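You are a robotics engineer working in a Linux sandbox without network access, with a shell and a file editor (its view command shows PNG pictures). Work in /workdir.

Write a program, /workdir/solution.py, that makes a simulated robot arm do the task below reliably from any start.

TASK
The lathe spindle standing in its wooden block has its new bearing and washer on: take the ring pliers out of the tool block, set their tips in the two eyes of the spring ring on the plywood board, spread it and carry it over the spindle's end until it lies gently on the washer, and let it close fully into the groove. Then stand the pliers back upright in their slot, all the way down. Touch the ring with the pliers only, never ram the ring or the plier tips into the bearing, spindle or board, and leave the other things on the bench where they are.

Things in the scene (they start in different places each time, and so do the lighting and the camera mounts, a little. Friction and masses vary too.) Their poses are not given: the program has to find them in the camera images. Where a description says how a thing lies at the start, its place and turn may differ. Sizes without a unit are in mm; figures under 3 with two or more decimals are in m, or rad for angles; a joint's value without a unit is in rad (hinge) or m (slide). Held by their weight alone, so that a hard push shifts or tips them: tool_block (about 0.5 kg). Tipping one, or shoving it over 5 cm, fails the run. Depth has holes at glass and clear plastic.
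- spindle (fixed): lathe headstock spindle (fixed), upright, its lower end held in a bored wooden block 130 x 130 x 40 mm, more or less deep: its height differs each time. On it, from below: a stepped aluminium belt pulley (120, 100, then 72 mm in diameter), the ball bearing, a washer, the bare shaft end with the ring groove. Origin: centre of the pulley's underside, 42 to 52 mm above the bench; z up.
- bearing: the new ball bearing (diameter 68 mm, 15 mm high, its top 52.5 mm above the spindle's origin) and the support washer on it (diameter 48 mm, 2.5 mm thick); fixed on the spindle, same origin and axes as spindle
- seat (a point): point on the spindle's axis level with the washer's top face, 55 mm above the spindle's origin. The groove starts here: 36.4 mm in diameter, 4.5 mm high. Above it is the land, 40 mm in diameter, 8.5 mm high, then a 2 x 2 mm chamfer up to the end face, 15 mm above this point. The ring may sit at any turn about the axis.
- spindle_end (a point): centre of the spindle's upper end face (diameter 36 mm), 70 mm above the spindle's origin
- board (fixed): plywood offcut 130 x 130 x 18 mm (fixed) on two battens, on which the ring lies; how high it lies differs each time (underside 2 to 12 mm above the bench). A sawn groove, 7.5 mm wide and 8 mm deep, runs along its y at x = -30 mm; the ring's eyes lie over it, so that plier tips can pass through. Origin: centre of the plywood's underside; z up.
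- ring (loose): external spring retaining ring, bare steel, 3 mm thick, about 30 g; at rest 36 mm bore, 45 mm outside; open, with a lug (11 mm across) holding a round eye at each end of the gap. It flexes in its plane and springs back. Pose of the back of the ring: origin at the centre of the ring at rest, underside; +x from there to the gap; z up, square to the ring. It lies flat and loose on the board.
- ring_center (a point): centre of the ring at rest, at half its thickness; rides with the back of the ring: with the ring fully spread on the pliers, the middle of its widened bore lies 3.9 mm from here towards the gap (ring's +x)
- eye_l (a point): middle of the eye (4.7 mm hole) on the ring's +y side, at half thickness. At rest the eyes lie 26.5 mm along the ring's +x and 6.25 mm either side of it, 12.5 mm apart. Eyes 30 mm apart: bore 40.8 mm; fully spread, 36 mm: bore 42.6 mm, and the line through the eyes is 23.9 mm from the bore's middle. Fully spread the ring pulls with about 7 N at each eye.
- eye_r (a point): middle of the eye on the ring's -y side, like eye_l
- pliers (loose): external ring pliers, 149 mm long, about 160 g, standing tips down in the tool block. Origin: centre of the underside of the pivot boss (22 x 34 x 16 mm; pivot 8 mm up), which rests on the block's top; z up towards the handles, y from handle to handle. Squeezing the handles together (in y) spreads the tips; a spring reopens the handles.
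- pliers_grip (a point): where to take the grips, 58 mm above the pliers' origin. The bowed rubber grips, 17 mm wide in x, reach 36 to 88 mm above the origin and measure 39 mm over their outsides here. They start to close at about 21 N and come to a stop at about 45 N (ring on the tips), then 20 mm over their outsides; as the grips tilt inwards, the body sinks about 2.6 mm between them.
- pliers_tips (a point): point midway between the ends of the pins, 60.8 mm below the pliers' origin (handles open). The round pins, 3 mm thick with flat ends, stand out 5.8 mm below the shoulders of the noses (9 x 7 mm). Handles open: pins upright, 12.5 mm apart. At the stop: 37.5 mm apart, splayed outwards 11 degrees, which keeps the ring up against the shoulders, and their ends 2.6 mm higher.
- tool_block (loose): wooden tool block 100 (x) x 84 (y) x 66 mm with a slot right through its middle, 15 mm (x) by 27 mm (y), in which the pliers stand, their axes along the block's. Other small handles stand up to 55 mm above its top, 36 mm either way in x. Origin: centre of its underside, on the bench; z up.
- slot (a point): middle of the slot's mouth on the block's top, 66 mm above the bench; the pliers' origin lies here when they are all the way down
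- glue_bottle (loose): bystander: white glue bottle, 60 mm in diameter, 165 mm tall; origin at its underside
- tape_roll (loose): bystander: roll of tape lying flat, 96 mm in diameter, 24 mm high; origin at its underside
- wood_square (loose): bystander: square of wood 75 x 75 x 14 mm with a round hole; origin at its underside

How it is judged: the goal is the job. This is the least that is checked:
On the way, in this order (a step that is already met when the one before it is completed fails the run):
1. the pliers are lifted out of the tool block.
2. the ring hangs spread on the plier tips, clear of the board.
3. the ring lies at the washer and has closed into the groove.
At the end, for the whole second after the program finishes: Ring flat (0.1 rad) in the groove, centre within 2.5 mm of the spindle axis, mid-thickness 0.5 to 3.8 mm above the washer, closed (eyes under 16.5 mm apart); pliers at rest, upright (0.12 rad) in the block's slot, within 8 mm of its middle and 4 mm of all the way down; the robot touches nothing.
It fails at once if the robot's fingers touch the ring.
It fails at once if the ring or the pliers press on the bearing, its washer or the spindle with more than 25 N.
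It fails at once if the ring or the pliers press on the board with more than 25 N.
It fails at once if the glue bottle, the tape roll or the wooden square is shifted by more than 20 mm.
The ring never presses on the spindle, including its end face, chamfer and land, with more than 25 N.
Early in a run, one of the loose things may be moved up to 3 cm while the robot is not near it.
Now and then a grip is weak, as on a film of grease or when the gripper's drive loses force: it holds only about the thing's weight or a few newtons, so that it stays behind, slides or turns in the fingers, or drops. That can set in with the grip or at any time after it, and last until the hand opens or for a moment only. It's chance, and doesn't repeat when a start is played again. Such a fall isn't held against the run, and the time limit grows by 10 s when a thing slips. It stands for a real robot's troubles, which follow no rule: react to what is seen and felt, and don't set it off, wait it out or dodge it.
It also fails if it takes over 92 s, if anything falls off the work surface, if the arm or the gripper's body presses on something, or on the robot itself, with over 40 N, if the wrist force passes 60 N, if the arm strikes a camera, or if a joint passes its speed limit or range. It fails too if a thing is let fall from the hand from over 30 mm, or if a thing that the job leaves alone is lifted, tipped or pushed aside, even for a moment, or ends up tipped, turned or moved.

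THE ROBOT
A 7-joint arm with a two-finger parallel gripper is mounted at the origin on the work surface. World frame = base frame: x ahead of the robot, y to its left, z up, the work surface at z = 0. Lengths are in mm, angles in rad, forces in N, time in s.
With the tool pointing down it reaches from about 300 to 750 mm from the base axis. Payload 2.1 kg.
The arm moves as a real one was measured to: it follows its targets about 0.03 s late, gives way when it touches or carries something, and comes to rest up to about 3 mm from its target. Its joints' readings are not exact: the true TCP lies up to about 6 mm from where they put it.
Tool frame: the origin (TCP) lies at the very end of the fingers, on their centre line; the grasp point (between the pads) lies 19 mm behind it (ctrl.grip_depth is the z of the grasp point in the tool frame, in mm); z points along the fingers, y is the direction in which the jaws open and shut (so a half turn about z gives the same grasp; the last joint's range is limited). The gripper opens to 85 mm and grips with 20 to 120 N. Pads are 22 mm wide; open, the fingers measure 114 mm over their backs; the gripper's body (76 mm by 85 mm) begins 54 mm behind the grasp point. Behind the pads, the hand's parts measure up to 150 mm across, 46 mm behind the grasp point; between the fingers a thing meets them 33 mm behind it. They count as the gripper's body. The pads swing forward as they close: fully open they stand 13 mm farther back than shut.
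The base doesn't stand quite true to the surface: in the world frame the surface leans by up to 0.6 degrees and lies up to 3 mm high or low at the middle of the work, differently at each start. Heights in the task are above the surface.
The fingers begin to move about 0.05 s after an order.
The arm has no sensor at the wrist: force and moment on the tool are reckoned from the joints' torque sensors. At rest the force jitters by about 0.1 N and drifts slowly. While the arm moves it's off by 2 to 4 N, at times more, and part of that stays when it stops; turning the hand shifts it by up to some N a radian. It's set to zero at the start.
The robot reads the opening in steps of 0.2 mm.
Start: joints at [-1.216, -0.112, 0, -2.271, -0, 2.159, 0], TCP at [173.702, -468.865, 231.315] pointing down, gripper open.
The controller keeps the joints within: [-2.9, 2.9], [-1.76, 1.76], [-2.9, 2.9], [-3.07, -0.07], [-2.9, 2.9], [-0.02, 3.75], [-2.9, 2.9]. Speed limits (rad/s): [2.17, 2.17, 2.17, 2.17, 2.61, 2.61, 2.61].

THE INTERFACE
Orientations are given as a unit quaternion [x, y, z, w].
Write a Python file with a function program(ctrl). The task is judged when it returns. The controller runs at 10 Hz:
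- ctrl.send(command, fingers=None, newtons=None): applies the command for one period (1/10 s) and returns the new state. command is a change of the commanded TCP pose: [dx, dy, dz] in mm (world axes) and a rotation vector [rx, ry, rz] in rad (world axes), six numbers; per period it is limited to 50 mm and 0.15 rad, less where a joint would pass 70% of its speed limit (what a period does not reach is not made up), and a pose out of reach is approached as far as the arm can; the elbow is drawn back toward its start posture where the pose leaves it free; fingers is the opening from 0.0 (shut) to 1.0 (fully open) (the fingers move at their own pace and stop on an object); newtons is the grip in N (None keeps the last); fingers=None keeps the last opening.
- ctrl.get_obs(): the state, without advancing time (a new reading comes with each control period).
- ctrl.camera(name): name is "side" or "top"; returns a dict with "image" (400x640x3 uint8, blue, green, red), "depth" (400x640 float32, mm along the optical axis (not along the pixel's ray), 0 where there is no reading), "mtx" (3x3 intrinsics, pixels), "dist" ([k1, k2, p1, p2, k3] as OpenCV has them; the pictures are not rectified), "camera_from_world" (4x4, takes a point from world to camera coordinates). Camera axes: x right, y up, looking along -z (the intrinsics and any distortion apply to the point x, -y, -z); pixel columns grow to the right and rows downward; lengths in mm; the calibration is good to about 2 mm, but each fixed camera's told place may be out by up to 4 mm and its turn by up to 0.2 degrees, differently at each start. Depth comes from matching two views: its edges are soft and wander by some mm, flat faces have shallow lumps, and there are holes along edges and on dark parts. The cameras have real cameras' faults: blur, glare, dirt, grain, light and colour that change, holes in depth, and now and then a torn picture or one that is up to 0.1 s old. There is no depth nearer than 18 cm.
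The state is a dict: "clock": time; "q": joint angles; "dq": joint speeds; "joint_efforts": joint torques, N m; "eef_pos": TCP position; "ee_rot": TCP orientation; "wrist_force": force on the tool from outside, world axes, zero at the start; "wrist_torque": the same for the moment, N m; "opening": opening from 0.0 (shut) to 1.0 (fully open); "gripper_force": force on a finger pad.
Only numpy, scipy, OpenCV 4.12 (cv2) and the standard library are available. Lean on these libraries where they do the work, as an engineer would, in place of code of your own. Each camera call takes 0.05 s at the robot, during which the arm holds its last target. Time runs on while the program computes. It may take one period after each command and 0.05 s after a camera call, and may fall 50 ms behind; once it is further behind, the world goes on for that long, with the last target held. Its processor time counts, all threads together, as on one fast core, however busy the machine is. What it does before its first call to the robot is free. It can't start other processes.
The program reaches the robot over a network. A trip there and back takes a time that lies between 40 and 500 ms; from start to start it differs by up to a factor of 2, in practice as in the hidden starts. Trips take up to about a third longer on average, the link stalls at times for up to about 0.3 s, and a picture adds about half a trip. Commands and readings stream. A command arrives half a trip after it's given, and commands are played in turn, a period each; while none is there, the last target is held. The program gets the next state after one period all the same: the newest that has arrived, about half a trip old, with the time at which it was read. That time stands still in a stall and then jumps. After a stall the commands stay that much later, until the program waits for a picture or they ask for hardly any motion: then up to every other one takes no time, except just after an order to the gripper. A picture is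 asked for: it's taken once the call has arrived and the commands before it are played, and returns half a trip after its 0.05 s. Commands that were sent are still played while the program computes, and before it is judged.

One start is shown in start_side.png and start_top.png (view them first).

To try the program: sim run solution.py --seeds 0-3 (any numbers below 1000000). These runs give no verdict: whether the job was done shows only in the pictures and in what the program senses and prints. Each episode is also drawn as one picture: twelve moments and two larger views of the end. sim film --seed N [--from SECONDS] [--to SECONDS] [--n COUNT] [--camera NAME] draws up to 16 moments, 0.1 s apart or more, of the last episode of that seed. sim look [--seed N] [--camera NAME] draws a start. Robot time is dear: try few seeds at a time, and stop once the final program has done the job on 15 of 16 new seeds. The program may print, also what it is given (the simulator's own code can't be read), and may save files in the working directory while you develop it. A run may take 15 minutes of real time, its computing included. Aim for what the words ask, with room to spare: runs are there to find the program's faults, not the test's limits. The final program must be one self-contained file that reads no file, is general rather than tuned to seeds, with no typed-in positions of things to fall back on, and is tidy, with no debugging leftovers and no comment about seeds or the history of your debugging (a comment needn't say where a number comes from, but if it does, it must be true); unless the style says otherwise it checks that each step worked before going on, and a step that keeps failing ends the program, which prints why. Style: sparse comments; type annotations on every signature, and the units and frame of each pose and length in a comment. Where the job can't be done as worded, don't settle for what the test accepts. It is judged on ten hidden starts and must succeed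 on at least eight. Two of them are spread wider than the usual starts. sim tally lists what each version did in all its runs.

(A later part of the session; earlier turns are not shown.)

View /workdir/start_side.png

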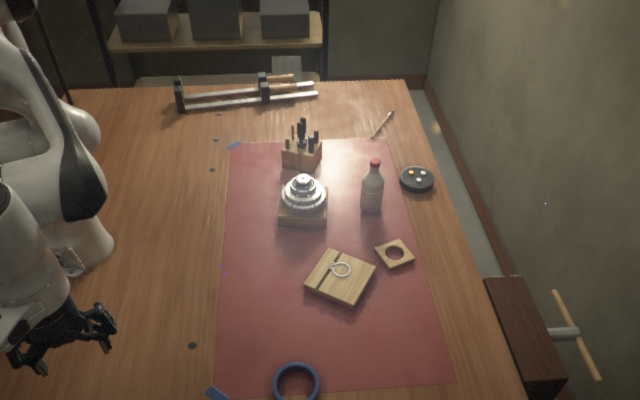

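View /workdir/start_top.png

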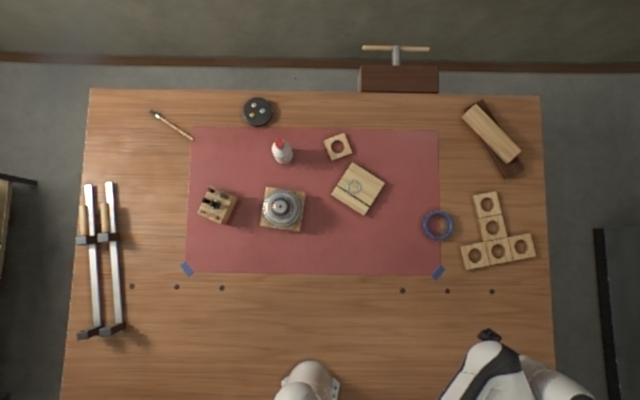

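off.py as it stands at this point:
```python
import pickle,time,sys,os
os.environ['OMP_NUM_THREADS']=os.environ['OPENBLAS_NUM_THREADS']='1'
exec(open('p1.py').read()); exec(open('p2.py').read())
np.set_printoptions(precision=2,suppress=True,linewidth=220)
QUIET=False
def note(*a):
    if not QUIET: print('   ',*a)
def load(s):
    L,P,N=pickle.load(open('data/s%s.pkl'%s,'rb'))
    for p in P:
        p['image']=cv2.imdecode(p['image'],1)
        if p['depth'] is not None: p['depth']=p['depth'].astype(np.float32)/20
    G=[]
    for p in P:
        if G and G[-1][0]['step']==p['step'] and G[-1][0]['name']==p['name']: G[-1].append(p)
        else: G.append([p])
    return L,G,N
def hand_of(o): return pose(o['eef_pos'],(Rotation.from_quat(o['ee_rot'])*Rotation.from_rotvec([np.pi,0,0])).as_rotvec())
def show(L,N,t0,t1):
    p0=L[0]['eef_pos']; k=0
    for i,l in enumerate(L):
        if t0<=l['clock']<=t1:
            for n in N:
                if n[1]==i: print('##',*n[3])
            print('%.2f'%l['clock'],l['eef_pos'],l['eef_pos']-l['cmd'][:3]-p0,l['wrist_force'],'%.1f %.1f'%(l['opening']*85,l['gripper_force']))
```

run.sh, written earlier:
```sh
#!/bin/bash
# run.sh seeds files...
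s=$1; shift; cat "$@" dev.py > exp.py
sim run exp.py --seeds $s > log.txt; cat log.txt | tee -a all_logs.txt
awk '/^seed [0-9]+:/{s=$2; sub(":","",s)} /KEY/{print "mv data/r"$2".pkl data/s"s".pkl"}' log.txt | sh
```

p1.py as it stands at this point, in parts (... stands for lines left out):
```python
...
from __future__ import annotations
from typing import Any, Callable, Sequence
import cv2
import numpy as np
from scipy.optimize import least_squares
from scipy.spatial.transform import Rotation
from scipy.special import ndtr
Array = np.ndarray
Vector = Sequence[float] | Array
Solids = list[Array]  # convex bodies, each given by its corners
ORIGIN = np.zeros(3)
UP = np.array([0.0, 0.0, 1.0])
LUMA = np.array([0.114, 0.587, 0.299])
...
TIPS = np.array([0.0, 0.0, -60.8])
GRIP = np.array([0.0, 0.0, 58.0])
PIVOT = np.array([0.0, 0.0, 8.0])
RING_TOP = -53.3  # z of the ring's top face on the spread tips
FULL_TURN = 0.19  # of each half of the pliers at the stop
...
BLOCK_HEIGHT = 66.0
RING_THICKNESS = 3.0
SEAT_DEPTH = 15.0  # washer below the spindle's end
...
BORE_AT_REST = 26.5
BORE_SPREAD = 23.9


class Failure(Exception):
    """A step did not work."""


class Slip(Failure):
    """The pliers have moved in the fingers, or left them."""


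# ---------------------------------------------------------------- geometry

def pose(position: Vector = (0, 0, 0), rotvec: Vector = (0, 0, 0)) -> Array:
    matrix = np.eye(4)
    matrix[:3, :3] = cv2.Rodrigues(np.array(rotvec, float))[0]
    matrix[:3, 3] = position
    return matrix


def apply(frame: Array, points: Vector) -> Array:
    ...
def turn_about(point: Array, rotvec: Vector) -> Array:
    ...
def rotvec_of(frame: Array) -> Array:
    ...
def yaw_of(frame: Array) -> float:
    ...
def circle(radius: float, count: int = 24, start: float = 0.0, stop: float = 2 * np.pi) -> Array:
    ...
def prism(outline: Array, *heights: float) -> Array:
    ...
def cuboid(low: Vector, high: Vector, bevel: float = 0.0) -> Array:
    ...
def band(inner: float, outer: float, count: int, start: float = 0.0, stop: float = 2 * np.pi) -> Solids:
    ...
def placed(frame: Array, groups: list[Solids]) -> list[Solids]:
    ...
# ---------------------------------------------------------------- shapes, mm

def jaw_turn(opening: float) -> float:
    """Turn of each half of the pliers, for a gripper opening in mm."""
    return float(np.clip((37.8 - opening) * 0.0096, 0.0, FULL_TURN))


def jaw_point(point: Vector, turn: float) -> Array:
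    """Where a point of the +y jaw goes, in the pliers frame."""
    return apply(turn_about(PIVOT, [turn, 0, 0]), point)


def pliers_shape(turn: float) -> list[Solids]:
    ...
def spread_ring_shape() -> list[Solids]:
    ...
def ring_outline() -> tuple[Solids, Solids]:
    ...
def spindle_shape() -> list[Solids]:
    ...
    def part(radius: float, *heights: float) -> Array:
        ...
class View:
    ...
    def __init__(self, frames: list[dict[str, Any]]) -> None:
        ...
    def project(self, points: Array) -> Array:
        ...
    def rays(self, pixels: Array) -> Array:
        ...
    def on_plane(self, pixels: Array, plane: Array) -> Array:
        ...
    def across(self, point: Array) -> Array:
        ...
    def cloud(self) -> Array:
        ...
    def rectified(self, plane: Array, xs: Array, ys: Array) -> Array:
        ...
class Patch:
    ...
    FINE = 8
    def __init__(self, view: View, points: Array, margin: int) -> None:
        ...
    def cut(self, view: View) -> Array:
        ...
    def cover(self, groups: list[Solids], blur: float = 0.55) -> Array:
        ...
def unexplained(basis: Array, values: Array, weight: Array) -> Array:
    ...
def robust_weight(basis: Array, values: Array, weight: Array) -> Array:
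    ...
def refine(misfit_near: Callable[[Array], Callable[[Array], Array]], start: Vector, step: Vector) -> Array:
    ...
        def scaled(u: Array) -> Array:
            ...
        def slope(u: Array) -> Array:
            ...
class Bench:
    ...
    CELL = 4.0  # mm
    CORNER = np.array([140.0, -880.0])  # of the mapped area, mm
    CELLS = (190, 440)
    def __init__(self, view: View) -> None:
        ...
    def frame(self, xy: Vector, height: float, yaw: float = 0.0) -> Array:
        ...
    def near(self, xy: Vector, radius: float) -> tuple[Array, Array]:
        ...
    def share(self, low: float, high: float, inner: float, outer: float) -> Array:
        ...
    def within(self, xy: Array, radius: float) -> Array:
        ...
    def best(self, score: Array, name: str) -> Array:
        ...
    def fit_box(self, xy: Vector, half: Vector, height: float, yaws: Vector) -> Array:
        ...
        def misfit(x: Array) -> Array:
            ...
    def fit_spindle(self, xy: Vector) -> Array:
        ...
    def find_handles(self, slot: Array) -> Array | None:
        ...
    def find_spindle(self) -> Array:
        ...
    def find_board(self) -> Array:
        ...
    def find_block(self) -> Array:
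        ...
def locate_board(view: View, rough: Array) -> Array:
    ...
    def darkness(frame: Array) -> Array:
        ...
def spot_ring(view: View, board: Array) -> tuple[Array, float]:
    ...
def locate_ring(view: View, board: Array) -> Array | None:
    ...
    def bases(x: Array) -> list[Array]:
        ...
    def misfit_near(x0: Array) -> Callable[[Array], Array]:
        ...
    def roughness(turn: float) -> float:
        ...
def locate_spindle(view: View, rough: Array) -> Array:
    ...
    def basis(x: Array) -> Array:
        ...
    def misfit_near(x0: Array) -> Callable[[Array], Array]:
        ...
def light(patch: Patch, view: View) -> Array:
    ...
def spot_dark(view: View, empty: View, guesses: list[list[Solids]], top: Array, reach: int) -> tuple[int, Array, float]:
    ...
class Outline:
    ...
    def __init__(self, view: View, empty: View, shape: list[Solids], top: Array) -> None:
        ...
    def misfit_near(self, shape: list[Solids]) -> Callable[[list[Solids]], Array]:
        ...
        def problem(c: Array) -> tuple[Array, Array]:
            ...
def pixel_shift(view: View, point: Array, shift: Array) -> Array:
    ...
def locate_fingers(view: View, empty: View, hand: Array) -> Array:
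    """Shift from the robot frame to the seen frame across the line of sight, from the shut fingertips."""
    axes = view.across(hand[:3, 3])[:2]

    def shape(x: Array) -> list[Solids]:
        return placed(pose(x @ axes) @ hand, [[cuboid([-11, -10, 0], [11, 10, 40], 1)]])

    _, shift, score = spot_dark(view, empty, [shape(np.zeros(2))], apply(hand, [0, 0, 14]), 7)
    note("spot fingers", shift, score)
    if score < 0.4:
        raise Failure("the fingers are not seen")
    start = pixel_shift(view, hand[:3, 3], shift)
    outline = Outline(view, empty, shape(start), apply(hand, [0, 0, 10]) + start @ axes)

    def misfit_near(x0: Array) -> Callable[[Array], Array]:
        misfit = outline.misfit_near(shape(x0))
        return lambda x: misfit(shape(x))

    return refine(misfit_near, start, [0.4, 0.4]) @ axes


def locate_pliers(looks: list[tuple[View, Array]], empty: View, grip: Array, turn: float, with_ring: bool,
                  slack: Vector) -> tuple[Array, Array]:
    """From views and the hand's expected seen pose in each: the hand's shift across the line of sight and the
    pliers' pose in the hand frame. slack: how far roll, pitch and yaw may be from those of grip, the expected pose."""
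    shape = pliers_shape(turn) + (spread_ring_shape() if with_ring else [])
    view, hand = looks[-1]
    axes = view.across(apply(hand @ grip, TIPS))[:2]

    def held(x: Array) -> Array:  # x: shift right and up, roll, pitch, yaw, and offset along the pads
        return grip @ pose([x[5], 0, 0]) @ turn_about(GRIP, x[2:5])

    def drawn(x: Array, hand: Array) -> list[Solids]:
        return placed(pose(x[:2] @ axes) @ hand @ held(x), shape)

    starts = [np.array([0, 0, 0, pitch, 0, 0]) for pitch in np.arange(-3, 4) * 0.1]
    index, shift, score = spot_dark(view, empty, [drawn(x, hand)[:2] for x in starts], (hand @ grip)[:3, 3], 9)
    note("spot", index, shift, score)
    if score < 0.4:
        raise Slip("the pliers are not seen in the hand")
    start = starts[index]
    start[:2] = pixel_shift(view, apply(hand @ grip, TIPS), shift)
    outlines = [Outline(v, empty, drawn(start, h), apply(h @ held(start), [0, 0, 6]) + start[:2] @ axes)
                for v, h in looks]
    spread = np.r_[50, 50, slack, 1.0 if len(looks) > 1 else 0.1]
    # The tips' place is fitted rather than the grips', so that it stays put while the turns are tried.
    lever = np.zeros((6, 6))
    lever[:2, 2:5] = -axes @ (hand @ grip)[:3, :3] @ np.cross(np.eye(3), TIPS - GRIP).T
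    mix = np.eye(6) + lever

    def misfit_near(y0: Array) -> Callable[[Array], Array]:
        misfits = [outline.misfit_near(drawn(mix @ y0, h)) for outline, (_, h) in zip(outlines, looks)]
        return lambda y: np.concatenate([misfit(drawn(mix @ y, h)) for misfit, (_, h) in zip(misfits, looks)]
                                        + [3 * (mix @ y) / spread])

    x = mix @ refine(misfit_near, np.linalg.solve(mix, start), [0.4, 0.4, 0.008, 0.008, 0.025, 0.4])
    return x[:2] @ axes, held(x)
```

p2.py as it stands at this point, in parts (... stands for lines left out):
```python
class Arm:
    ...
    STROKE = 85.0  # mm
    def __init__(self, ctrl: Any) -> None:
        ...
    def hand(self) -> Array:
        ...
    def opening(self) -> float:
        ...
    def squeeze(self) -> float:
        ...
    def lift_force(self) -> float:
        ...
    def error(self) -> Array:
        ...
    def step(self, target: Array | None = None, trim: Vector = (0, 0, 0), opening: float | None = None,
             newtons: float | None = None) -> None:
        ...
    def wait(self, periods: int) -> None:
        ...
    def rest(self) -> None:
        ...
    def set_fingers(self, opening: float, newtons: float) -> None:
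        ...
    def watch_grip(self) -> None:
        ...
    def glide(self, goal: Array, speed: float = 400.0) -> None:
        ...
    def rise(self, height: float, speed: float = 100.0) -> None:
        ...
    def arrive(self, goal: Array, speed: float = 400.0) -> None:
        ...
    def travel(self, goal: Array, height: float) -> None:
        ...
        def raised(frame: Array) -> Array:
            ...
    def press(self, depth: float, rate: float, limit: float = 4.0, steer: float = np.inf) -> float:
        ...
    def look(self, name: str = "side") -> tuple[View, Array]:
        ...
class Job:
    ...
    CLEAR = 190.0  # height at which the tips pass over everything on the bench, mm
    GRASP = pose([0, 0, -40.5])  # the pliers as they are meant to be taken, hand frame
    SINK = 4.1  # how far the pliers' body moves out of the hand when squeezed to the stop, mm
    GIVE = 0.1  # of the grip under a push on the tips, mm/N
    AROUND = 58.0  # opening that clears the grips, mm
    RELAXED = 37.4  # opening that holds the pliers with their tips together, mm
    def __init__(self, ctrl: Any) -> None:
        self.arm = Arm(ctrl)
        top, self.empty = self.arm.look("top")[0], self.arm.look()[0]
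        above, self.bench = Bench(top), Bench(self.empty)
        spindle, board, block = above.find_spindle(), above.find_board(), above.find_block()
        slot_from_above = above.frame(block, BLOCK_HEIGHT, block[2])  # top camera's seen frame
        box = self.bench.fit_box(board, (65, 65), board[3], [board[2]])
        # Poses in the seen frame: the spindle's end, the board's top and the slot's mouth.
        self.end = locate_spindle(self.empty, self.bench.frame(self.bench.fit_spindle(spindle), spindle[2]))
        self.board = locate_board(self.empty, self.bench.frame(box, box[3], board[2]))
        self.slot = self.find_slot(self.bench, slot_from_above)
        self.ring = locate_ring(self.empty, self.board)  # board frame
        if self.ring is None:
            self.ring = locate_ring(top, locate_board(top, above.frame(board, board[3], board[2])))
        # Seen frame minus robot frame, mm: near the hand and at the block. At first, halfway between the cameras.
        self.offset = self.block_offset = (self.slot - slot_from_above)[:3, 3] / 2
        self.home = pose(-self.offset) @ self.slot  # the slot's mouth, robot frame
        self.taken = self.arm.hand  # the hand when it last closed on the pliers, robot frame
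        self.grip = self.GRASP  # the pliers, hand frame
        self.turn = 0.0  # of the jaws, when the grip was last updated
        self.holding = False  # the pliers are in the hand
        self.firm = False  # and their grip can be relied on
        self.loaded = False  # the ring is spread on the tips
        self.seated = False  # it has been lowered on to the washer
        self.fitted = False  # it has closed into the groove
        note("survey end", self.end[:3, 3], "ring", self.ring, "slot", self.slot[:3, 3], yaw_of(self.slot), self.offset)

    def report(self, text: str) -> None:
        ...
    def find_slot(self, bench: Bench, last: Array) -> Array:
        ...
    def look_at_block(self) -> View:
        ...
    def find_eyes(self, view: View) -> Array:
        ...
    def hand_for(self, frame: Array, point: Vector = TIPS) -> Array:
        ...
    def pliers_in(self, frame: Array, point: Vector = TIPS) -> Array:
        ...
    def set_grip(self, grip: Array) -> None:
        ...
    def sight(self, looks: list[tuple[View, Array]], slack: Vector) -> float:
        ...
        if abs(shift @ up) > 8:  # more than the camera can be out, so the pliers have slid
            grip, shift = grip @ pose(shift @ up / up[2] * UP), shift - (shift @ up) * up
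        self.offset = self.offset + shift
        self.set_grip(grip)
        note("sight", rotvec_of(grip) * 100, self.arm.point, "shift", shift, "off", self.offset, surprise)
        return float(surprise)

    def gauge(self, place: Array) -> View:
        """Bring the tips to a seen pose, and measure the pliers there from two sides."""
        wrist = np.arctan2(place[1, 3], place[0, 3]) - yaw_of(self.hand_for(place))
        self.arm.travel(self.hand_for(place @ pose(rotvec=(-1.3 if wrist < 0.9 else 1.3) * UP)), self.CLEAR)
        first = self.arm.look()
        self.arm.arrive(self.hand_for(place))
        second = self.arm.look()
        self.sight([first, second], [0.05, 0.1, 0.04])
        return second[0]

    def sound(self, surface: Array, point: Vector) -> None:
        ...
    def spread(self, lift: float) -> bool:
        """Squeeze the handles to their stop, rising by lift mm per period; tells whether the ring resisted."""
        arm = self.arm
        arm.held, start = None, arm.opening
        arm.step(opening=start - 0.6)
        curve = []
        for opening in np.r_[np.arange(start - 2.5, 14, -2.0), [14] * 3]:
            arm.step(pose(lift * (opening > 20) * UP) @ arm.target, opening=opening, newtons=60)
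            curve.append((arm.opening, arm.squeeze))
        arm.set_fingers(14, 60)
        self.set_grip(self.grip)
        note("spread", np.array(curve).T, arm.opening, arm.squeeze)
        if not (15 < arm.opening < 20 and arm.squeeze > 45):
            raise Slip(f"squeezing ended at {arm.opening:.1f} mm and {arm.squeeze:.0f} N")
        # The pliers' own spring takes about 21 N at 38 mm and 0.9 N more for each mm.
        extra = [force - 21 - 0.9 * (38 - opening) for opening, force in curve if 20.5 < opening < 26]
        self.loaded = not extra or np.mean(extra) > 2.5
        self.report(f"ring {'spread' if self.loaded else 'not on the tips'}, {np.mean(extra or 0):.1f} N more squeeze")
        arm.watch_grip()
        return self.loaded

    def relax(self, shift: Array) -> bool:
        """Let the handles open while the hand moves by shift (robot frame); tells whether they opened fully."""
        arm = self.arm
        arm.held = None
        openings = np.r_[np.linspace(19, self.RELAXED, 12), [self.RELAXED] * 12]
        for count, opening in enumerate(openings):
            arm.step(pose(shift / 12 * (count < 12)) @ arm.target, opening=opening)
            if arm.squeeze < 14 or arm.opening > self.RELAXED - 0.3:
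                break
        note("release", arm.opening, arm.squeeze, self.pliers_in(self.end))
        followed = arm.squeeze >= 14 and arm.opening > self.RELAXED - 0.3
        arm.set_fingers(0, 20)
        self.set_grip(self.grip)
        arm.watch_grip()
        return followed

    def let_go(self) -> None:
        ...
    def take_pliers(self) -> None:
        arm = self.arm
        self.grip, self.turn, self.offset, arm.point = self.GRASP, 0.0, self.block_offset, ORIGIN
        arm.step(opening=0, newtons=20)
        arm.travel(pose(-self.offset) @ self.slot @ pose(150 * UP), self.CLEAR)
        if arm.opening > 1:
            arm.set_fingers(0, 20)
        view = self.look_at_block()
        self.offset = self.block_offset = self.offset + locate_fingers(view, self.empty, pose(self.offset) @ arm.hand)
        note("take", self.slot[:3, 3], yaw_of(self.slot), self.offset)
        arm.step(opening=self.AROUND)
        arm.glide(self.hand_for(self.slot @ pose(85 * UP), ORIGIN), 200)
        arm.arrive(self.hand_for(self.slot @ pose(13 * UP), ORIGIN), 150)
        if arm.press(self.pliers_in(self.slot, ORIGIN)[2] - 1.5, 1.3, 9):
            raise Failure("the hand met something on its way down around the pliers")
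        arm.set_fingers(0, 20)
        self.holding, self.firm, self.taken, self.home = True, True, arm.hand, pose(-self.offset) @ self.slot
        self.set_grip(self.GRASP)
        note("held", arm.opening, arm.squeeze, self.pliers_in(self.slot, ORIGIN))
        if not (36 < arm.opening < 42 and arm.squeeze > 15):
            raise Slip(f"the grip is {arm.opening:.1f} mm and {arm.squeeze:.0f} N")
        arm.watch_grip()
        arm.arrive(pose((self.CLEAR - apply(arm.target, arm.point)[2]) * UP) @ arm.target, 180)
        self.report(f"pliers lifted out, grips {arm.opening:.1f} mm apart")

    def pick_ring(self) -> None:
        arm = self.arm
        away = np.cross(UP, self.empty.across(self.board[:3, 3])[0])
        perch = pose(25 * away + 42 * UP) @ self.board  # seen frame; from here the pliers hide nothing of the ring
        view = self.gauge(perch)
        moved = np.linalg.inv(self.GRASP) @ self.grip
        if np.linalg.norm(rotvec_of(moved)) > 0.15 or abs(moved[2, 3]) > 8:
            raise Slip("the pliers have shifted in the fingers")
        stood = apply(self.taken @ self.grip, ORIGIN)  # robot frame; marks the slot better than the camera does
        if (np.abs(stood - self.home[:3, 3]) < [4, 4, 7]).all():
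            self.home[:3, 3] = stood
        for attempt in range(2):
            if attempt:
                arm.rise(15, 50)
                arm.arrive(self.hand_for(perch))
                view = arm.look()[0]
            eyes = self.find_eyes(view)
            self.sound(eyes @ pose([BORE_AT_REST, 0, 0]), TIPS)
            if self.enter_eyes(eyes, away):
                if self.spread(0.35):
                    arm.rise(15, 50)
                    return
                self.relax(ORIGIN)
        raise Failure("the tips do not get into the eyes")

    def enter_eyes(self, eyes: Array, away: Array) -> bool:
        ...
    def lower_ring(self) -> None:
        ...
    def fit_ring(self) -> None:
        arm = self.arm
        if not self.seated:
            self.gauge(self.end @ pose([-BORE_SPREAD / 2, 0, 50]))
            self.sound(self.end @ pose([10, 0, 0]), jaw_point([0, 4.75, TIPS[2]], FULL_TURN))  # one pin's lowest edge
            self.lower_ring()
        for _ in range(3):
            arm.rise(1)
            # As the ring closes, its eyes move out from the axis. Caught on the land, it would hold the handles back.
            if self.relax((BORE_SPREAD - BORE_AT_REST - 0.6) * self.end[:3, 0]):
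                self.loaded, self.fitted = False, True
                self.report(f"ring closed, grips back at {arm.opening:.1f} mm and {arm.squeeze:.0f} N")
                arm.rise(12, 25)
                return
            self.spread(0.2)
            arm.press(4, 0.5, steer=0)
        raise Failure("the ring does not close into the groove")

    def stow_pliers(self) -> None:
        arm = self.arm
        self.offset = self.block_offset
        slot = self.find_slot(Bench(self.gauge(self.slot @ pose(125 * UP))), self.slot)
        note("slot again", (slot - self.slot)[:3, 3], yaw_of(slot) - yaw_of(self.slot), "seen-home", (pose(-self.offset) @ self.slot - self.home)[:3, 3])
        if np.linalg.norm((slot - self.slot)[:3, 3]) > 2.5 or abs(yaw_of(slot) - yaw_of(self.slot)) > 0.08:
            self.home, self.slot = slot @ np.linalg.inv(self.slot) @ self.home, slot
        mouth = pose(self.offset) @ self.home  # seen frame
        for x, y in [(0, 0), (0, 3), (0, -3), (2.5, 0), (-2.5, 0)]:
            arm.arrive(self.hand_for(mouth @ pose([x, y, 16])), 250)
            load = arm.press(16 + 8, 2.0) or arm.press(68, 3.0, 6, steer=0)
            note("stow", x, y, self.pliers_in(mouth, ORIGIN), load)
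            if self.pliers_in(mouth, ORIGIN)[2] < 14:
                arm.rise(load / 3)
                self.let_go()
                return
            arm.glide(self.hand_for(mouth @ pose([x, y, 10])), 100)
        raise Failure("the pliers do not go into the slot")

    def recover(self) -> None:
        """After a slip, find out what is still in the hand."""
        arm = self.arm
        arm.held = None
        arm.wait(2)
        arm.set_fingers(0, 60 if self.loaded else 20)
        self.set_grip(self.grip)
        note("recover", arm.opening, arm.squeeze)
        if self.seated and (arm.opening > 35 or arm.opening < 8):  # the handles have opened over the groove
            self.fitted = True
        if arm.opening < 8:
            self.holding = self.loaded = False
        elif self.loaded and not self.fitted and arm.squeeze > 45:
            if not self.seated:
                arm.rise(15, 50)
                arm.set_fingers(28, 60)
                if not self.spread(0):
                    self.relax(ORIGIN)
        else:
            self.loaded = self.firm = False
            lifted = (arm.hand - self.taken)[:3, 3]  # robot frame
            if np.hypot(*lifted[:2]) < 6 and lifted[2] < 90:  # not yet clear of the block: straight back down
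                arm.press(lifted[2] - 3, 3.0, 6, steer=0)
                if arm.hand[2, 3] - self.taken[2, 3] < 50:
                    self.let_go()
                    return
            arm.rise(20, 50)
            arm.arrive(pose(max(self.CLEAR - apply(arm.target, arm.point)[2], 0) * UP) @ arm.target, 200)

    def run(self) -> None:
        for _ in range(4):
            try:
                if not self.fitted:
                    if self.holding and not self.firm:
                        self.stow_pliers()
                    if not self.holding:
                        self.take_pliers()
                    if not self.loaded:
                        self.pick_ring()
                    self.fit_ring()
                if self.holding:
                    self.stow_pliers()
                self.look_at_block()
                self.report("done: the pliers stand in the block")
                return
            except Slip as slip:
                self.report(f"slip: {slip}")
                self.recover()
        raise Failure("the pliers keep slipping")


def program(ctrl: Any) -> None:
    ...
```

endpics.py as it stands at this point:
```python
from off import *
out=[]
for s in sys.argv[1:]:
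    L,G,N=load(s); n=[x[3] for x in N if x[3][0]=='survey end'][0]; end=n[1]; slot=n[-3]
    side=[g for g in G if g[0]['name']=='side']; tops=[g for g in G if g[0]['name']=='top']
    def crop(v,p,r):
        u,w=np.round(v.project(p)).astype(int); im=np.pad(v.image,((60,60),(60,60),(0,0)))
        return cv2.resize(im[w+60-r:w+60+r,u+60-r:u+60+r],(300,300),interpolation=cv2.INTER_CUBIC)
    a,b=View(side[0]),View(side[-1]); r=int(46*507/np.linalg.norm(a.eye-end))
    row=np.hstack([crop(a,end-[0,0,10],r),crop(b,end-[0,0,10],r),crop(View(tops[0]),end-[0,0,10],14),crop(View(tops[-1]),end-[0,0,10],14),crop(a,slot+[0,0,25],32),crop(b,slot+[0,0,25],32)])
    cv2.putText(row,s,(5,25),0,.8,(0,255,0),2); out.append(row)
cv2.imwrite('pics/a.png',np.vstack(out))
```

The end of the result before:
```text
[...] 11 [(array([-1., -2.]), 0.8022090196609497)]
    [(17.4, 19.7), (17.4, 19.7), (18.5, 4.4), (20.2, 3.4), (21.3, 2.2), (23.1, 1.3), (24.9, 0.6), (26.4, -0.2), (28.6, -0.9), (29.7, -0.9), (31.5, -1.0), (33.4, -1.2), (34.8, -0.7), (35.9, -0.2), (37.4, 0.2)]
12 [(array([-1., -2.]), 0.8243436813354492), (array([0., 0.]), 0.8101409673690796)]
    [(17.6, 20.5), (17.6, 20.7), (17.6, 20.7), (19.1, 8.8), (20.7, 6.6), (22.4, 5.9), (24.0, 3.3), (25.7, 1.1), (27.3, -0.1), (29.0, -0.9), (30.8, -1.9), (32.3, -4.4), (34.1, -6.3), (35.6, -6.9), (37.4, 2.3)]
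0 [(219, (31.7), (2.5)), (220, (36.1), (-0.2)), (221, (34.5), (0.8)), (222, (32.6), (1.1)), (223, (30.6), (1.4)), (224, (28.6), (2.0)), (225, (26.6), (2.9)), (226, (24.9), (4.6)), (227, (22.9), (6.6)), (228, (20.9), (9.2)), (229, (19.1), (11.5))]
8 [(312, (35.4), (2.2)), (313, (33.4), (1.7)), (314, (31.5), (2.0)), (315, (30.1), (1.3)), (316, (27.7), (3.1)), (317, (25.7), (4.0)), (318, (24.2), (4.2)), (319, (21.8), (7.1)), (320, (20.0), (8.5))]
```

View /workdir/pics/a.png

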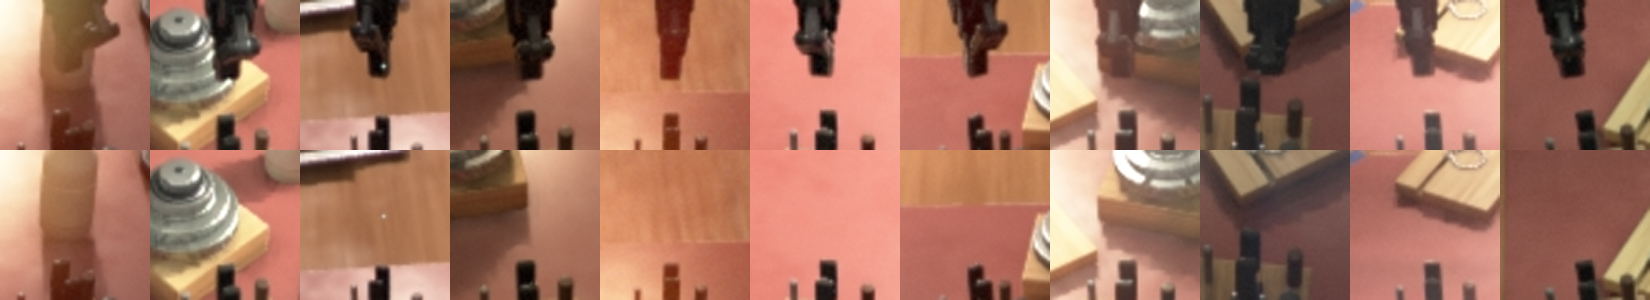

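```bash
cd /workdir && python3 - <<'EOF'
def edit(fn,pairs):
    p=open(fn).read()
    for a,b in pairs:
        assert p.count(a)==1,(a,p.count(a))
        p=p.replace(a,b)
    open(fn,'w').write(p)
edit('p1.py',[
('''    """The pliers have moved in the fingers, or left them."""
''','''    """The pliers have moved in the fingers, or left them."""


class Unseen(Failure):
    """The fingers or the pliers do not show where they should be."""
'''),
('raise Failure("the fingers are not seen")','raise Unseen("the fingers are not seen")'),
('raise Slip("the pliers are not seen in the hand")','raise Unseen("the pliers are not seen in the hand")'),
('''def jaw_point(''','''def ring_pull(curve: list[tuple[float, float]]) -> float:
    """Pad force (N) beyond what the pliers' own spring takes, near the stop, from openings (mm) and forces."""
    extra = [force - 21 - 0.9 * (38 - opening) for opening, force in curve if 20 < opening < 25]
    return float(np.mean(extra)) if extra else np.nan


def jaw_point('''),
])
edit('p2.py',[
('''        self.seated = False''','''        self.pull = np.nan  # of the ring, as last felt on the handles, N
        self.seated = False'''),
('''    def gauge(self, place: Array) -> View:
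        """Bring the tips to a seen pose, and measure the pliers there from two sides."""
        wrist''','''    def measure(self, method: Callable[[Array], View], place: Array, height: float, forward: float = 0.0) -> View:
        """Apply a method beside a place, or up to forward nearer the camera, where something dark of that height
        shows against a light backdrop. If nothing shows there, another spot is tried."""
        right = self.empty.across(place[:3, 3])[0]
        facing = pose(place[:3, 3])
        facing[:3, :3] = np.c_[right, UP, np.cross(right, UP)]

        def merit(shift: Array) -> float:
            grey = self.empty.rectified(pose(shift) @ facing, np.arange(-22, 23, 2), np.arange(-6, height, 2)) @ LUMA
            obstacles = np.sum(self.bench.near(place[:3, 3] + shift, 80)[1] > place[2, 3] - 20)
            return min(np.percentile(grey, 20), 200) * (1 - np.linalg.norm(shift) / 250) - obstacles

        shifts = sorted((facing[:3, :3] @ [x, 0, z] for x in range(-45, 46, 15) for z in np.arange(0, forward + 1, 20)
                         if np.hypot(x, z) < 52), key=merit, reverse=True)
        note("backdrop", shifts[0], merit(shifts[0]), merit(ORIGIN))
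        try:
            return method(pose(shifts[0]) @ place)
        except Unseen as unseen:
            self.report(f"{unseen}; trying another spot")
            return method(pose(next(s for s in shifts if np.linalg.norm(s - shifts[0]) > 25)) @ place)

    def gauge_fingers(self, place: Array) -> View:
        """Bring the shut fingers to a seen pose over the block, and correct the offset from them."""
        arm = self.arm
        arm.travel(pose(-self.offset) @ place, self.CLEAR)
        if arm.opening > 1:
            arm.set_fingers(0, 20)
        view = self.look_at_block()
        self.offset = self.block_offset = self.offset + locate_fingers(view, self.empty, pose(self.offset) @ arm.hand)
        return view

    def gauge_pliers(self, place: Array) -> View:
        """Bring the tips to a seen pose, and measure the pliers there from two sides."""
        wrist'''),
('''        arm.travel(pose(-self.offset) @ self.slot @ pose(150 * UP), self.CLEAR)
        if arm.opening > 1:
            arm.set_fingers(0, 20)
        view = self.look_at_block()
        self.offset = self.block_offset = self.offset + locate_fingers(view, self.empty, pose(self.offset) @ arm.hand)
''','''        self.measure(self.gauge_fingers, self.slot @ pose(150 * UP), 20)
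'''),
("view = self.gauge(perch)","view = self.measure(self.gauge_pliers, perch, 70)"),
("self.gauge(self.end @ pose([-BORE_SPREAD / 2, 0, 50]))","self.measure(self.gauge_pliers, self.end @ pose([-BORE_SPREAD / 2, 0, 50]), 70, forward=40)"),
("Bench(self.gauge(self.slot @ pose(125 * UP)))","Bench(self.measure(self.gauge_pliers, self.slot @ pose(125 * UP), 70))"),
('''        for x, y in [(0, 0), (0, 3), (0, -3), (2.5, 0), (-2.5, 0)]:
''','''        arm.glide(self.hand_for(mouth @ pose(90 * UP)))
        for x, y in [(0, 0), (0, 3), (0, -3), (2.5, 0), (-2.5, 0)]:
'''),
('''        # The pliers' own spring takes about 21 N at 38 mm and 0.9 N more for each mm.
        extra = [force - 21 - 0.9 * (38 - opening) for opening, force in curve if 20.5 < opening < 26]
        self.loaded = not extra or np.mean(extra) > 2.5
        self.report(f"ring {'spread' if self.loaded else 'not on the tips'}, {np.mean(extra or 0):.1f} N more squeeze")
''','''        self.pull = ring_pull(curve)
        self.loaded = not self.pull < 3  # if the link stalled over the readings, the ring is taken to be on
        self.report(f"ring {'spread' if self.loaded else 'not on the tips'}, pull {self.pull:.1f} N")
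'''),
('''        arm.held = None
        openings = np.r_''','''        arm.held, curve = None, []
        openings = np.r_'''),
('''            if arm.squeeze < 14 or arm.opening > self.RELAXED - 0.3:
                break
''','''            curve.append((arm.opening, arm.squeeze))
            if arm.squeeze < 14 or arm.opening > self.RELAXED - 0.3:
                break
        self.pull = ring_pull(curve)
'''),
('''self.report(f"ring closed, grips back at {arm.opening:.1f} mm and {arm.squeeze:.0f} N")''','''self.report(f"ring closed from a pull of {self.pull:.1f} N, grips back at {arm.opening:.1f} mm")'''),
('''                arm.rise(15, 50)
                arm.set_fingers(28, 60)
                if not self.spread(0):
                    self.relax(ORIGIN)
''','''                arm.rise(15, 50)
'''),
('''            if not self.seated:
                arm.rise(15, 50)
''','''            arm.watch_grip()
            if not self.seated:
                arm.rise(15, 50)
'''),
('''                self.look_at_block()
                self.report("done''','''                self.look_at_block()
                if self.pull < 0.8:
                    raise Failure("the pliers are back, but no ring was felt on them at the washer")
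                self.report("done'''),
('''            except Slip as slip:
                self.report(f"slip: {slip}")
                self.recover()
        raise Failure("the pliers keep slipping")''','''            except (Slip, Unseen) as trouble:
                self.report(f"trouble: {trouble}")
                self.recover()
        raise Failure("the pliers keep slipping or cannot be seen")'''),
])
EOF
grep -n "watch_grip()" -B3 -A4 p2.py | tail -22
cat > d3.py <<'EOF'
from off import *
class Stub(Job):
    def __init__(s): pass
tiles=[]
for sd in [103,10,11,12]:
    L,G,N=load(sd)
    side=[g for g in G if g[0]['name']=='side']; top=[g for g in G if g[0]['name']=='top']
    class A:
        def __init__(s,c): s.hand=np.eye(4); s.state={'clock':0}
        def look(s,n='side'): return View((side if n=='side' else top)[0]),None
    Arm=A; QUIET=True; j=Job(None); QUIET=False
    im=cv2.resize(j.empty.image,None,fx=2,fy=2)
    def draw(p,h):
        for pp,c in ((p0,(0,0,255)),(p,(0,255,0))):
            a,b=(j.empty.project(apply(pp,[[0,0,0],[0,0,h]]))*2).astype(int); cv2.line(im,tuple(a),tuple(b),c,2)
    away=np.cross(UP,j.empty.across(j.board[:3,3])[0]); t=time.process_time()
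    for p0,h,f in ((j.slot@pose(150*UP),20,0),(pose(25*away+42*UP)@j.board,70,0),(j.end@pose([-12,0,50]),70,40),(j.slot@pose(125*UP),70,0)):
        j.measure(lambda p:draw(p,h),p0,h,f)
    print(time.process_time()-t)
    tiles.append(im[:,300:1000])
cv2.imwrite('pics/a.png',np.vstack([np.hstack(tiles[:2]),np.hstack(tiles[2:])]))
EOF
python3 d3.py
```

View /workdir/pics/a.png

```text
335-        return followed
336-
337-    def let_go(self) -> None:
338-        self.arm.set_fingers(self.AROUND, 20)
--
358-        note("held", arm.opening, arm.squeeze, self.pliers_in(self.slot, ORIGIN))
359-        if not (36 < arm.opening < 42 and arm.squeeze > 15):
360-            raise Slip(f"the grip is {arm.opening:.1f} mm and {arm.squeeze:.0f} N")
361:        arm.watch_grip()
362-        arm.arrive(pose((self.CLEAR - apply(arm.target, arm.point)[2]) * UP) @ arm.target, 180)
363-        self.report(f"pliers lifted out, grips {arm.opening:.1f} mm apart")
364-
365-    def pick_ring(self) -> None:
--
479-        if arm.opening < 8:
480-            self.holding = self.loaded = False
481-        elif self.loaded and not self.fitted and arm.squeeze > 45:
482:            arm.watch_grip()
483-            if not self.seated:
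484-                arm.rise(15, 50)
485-        else:
486-            self.loaded = self.firm = False
Traceback (most recent call last):
  File "/workdir/d3.py", line 11, in <module>
    Arm=A; QUIET=True; j=Job(None); QUIET=False
                         ~~~^^^^^^
  File "<string>", line 153, in __init__
  File "<string>", line 10, in __init__
AttributeError: 'NoneType' object has no attribute 'get_obs'
```

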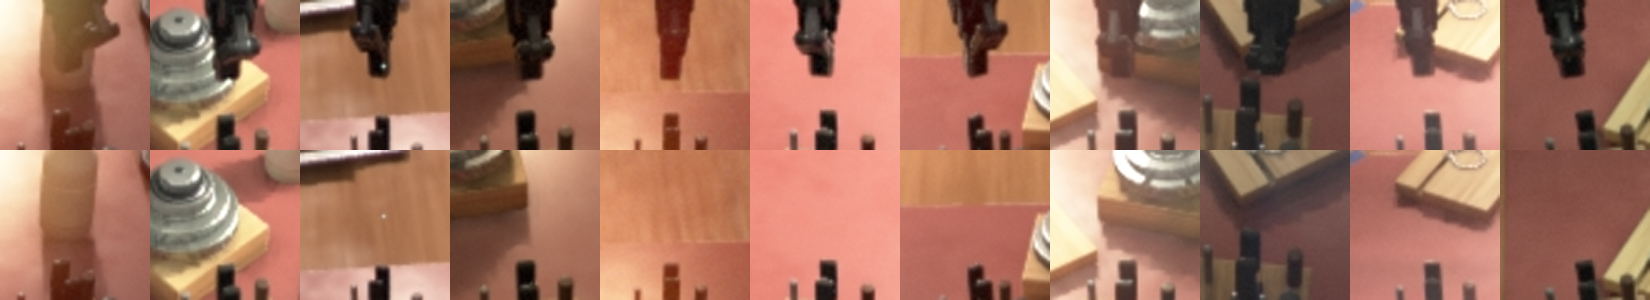

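```bash
cd /workdir && python3 - <<'EOF'
p=open('p2.py').read()
a='''            arm.watch_grip()
            if not self.seated:
                arm.rise(15, 50)
'''
assert p.count(a)==1
p=p.replace(a,'''            if not self.seated:
                arm.rise(15, 50)
            arm.watch_grip()
''')
open('p2.py','w').write(p)
EOF
sed -i 's/Arm=A; QUIET=True; j=Job(None); QUIET=False/import off; off.Arm=A; off.QUIET=True; j=Job(None); off.QUIET=False/' d3.py; python3 d3.py
```

View /workdir/pics/a.png

```text
    backdrop [-43.82  10.25   0.  ] 146.84929316058353 101.96543730773925
    backdrop [0. 0. 0.] 100.11926102142334 100.11926102142334
    backdrop [29.99  0.88  0.  ] 66.29514233068846 56.139754847717285
    backdrop [-43.82  10.26   0.  ] 139.2718394277954 93.64941611785888
0.11353661399999981
    backdrop [-44.99   0.92   0.  ] 74.89776965353394 54.611256629943846
    backdrop [0. 0. 0.] 129.70093760375977 129.70093760375977
    backdrop [  0.52 -19.99   0.  ] 126.91725462915039 97.45344687042235
    backdrop [-44.99   0.91   0.  ] 71.6263301539917 57.102275471496576
0.08449613200000017
    backdrop [-14.98  -0.74   0.  ] 122.12682241424561 90.92712317047119
    backdrop [0. 0. 0.] 179.32270347595215 179.32270347595215
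    backdrop [0. 0. 0.] 142.32297547149656 142.32297547149656
    backdrop [-29.96  -1.48   0.  ] 105.67412055932617 85.10193461303712
0.10126936900000016
    backdrop [0. 0. 0.] 95.71702286071776 95.71702286071776
    backdrop [0. 0. 0.] 97.67394972839355 97.67394972839355
    backdrop [0. 0. 0.] 119.99264124450684 119.99264124450684
    backdrop [0. 0. 0.] 93.88156692810058 93.88156692810058
0.07092575700000037
```

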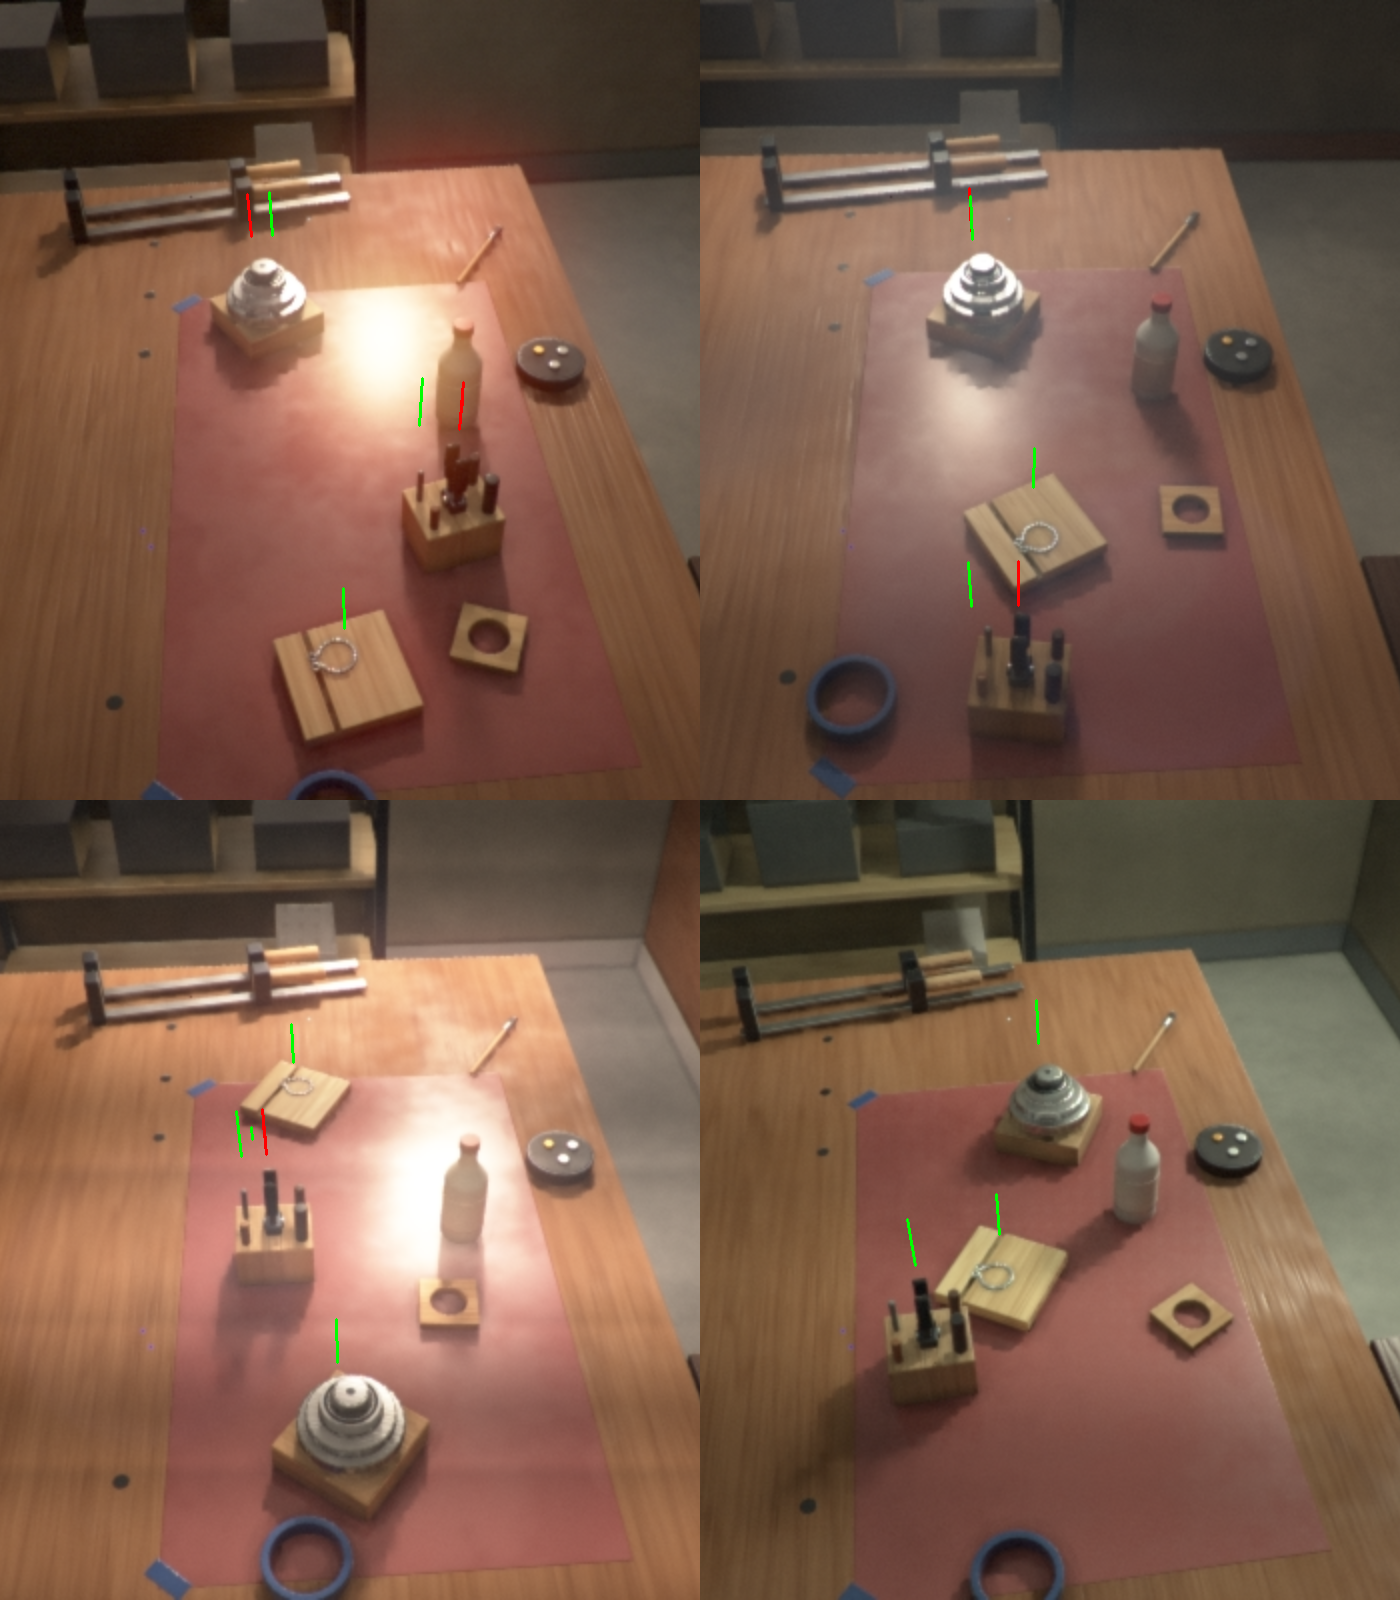

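```bash
cd /workdir && python3 - <<'EOF'
p=open('p2.py').read()
for a,b in [('''        shifts = sorted((facing[:3, :3] @ [x, 0, z] for x in range(-45, 46, 15) for z in np.arange(0, forward + 1, 20)
                         if np.hypot(x, z) < 52), key=merit, reverse=True)
''','''        shifts = [facing[:3, :3] @ [x, 0, z] for x in range(-45, 46, 15) for z in np.arange(0, forward + 1, 30)]
        shifts.sort(key=merit, reverse=True)
'''),("70, forward=40)","70, forward=90)"),
('''        def merit(shift: Array) -> float:''','''        tall = self.bench.points[self.bench.points[:, 2] > place[2, 3] - 20] - place[:3, 3]

        def merit(shift: Array) -> float:'''),
('''            obstacles = np.sum(self.bench.near(place[:3, 3] + shift, 80)[1] > place[2, 3] - 20)
''','''            obstacles = np.sum(np.hypot(*(tall - shift)[:, :2].T) < 80)
'''),
('''np.cross(right, UP)]

        tall''','''np.cross(right, UP)]
        tall''')]:
    assert p.count(a)==1,a; p=p.replace(a,b)
open('p2.py','w').write(p)
p=open('p1.py').read()
a='''    if score < 0.4:
        raise Unseen("the pliers'''
assert p.count(a)==1
open('p1.py','w').write(p.replace(a,a.replace('0.4','0.5')))
EOF
sed -i 's/70,40)/70,90)/' d3.py; python3 d3.py; ./run.sh 103 p1.py p2.py | grep -v "^ *\[" | cut -c1-200; python3 endpics.py 103
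```

View /workdir/pics/a.png

```text
    backdrop [-43.82  10.25   0.  ] 146.84929316058353 101.96543730773925
    backdrop [0. 0. 0.] 100.11926102142334 100.11926102142334
    backdrop [ 32.64 -89.08   0.  ] 81.7565649145403 56.139754847717285
    backdrop [-43.82  10.26   0.  ] 139.2718394277954 93.64941611785888
0.020675648000000102
    backdrop [-44.99   0.92   0.  ] 74.89776965353394 54.611256629943846
    backdrop [0. 0. 0.] 129.70093760375977 129.70093760375977
    backdrop [  0.78 -29.99   0.  ] 122.83750760327149 97.45344687042235
    backdrop [-44.99   0.91   0.  ] 71.6263301539917 57.102275471496576
0.02023380699999988
    backdrop [-14.98  -0.74   0.  ] 122.12682241424561 90.92712317047119
    backdrop [0. 0. 0.] 179.32270347595215 179.32270347595215
    backdrop [0. 0. 0.] 142.32297547149656 142.32297547149656
    backdrop [-29.96  -1.48   0.  ] 105.67412055932617 85.10193461303712
0.020020938000000044
    backdrop [0. 0. 0.] 95.71702286071776 95.71702286071776
    backdrop [0. 0. 0.] 97.67394972839355 97.67394972839355
    backdrop [0. 0. 0.] 119.99264124450684 119.99264124450684
    backdrop [0. 0. 0.] 93.88156692810058 93.88156692810058
0.02171584800000037
seed 103: ran (69.51 s, 2.01 s of it while the program computed)
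  peaks (forces smoothed over 0.04 s; joint_speed as a share of its limit): {'wrist_N': 9.56, 'joint_speed': 0.69}
  printed:
    0.6 plainness 2.082
    0.6 survey end [481.07 351.99 116.93] ring [-4.24 19.78 -0.03] slot [ 695.59 -103.9    68.48] 0.254 [-4.2  -1.14  4.71]
    1.2 backdrop [-43.82  10.25   0.  ] 147.175 101.952
    5.0 handles [-1.43  0.49 71.98]
    5.0 spot fingers [-2. -4.] 0.743
    5.0 take [ 696.13 -104.45   68.48] 0.252 [-7.44  4.5  10.15]
    9.7 held 38.054 21.696 [ 0.52 -0.57 -0.21]
     11.6 s: pliers lifted out, grips 38.1 mm apart
    11.6 backdrop [0. 0. 0.] 100.119 100.119
    19.0 spot 3 [ 0. -2.] 0.779
    19.0 sight [-3.06  0.97 -1.01] [  -2.38   -3.63 -101.24] shift [1.33 3.79 2.73] off [-6.12  8.29 12.87] 2.802
    19.0 plainness 1.933
    19.0 ring again [-4.2  19.64 -0.04]
    21.8 sound 1.9 4.998 [-6.05  9.56 10.97]
    23.1 spot 3 [0. 0.] 0.83
    23.1 sight [-3.09  0.41 -1.05] [  -1.72   -3.66 -101.24] shift [-0.37 -0.43 -0.28] off [-6.42  9.13 10.69] 0.518
    26.4 probe 0 0 [ 0.2  -0.36 -3.11] 5.672 4.382
     26.4 s: tips 5.7 mm into the eyes
    28.2 spread [[37.39 36.07 34.09 32.11 30.14 28.16 26.4  24.42 22.44 20.46 18.7  17.82 17.82 17.82]
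     28.2 s: ring spread, pull 7.5 N
    28.7 backdrop [ 32.64 -89.08   0.  ] 81.745 56.247
    37.5 spot 3 [-2. -1.] 0.72
    37.5 sight [-2.9   0.88 -1.45] [  -2.64   -3.55 -105.34] shift [-3.86  0.76  1.12] off [-10.28   9.89  11.81] 5.0
    41.0 sound -1.331 4.577 [-10.26   7.94  13.14]
    45.6 lower 0.5 0 [  1.    -0.19 -15.4 ] 14.796 6.068
     45.6 s: ring on the washer, 14.8 mm below the spindle's end
    47.1 release 37.394 22.813 [-24.99   1.01 -21.83]
     47.4 s: ring closed from a pull of 4.9 N, grips back at 37.4 mm
    48.2 backdrop [-43.81  10.29   0.  ] 137.169 93.148
    56.2 spot 3 [ 0. -2.] 0.738
    56.2 sight [-2.6   1.85 -0.91] [  -3.65   -3.08 -101.32] shift [0.17 2.63 2.77] off [-7.27  7.13 12.91] 3.975
    56.2 slot again [-1.   0.5 -0. ] 0.012 seen-home [ 0.47 -0.05 -2.57]
    61.7 stow 0 0 [ 0.4  -0.65 -0.5 ] 8.801
    63.6 handles [-0.91  0.21 72.56]
     63.6 s: done: the pliers stand in the block
    63.6 END
    KEY 18414
seed 103 drawn, picture: /workdir/pics/film_30_103.png
1 run
```

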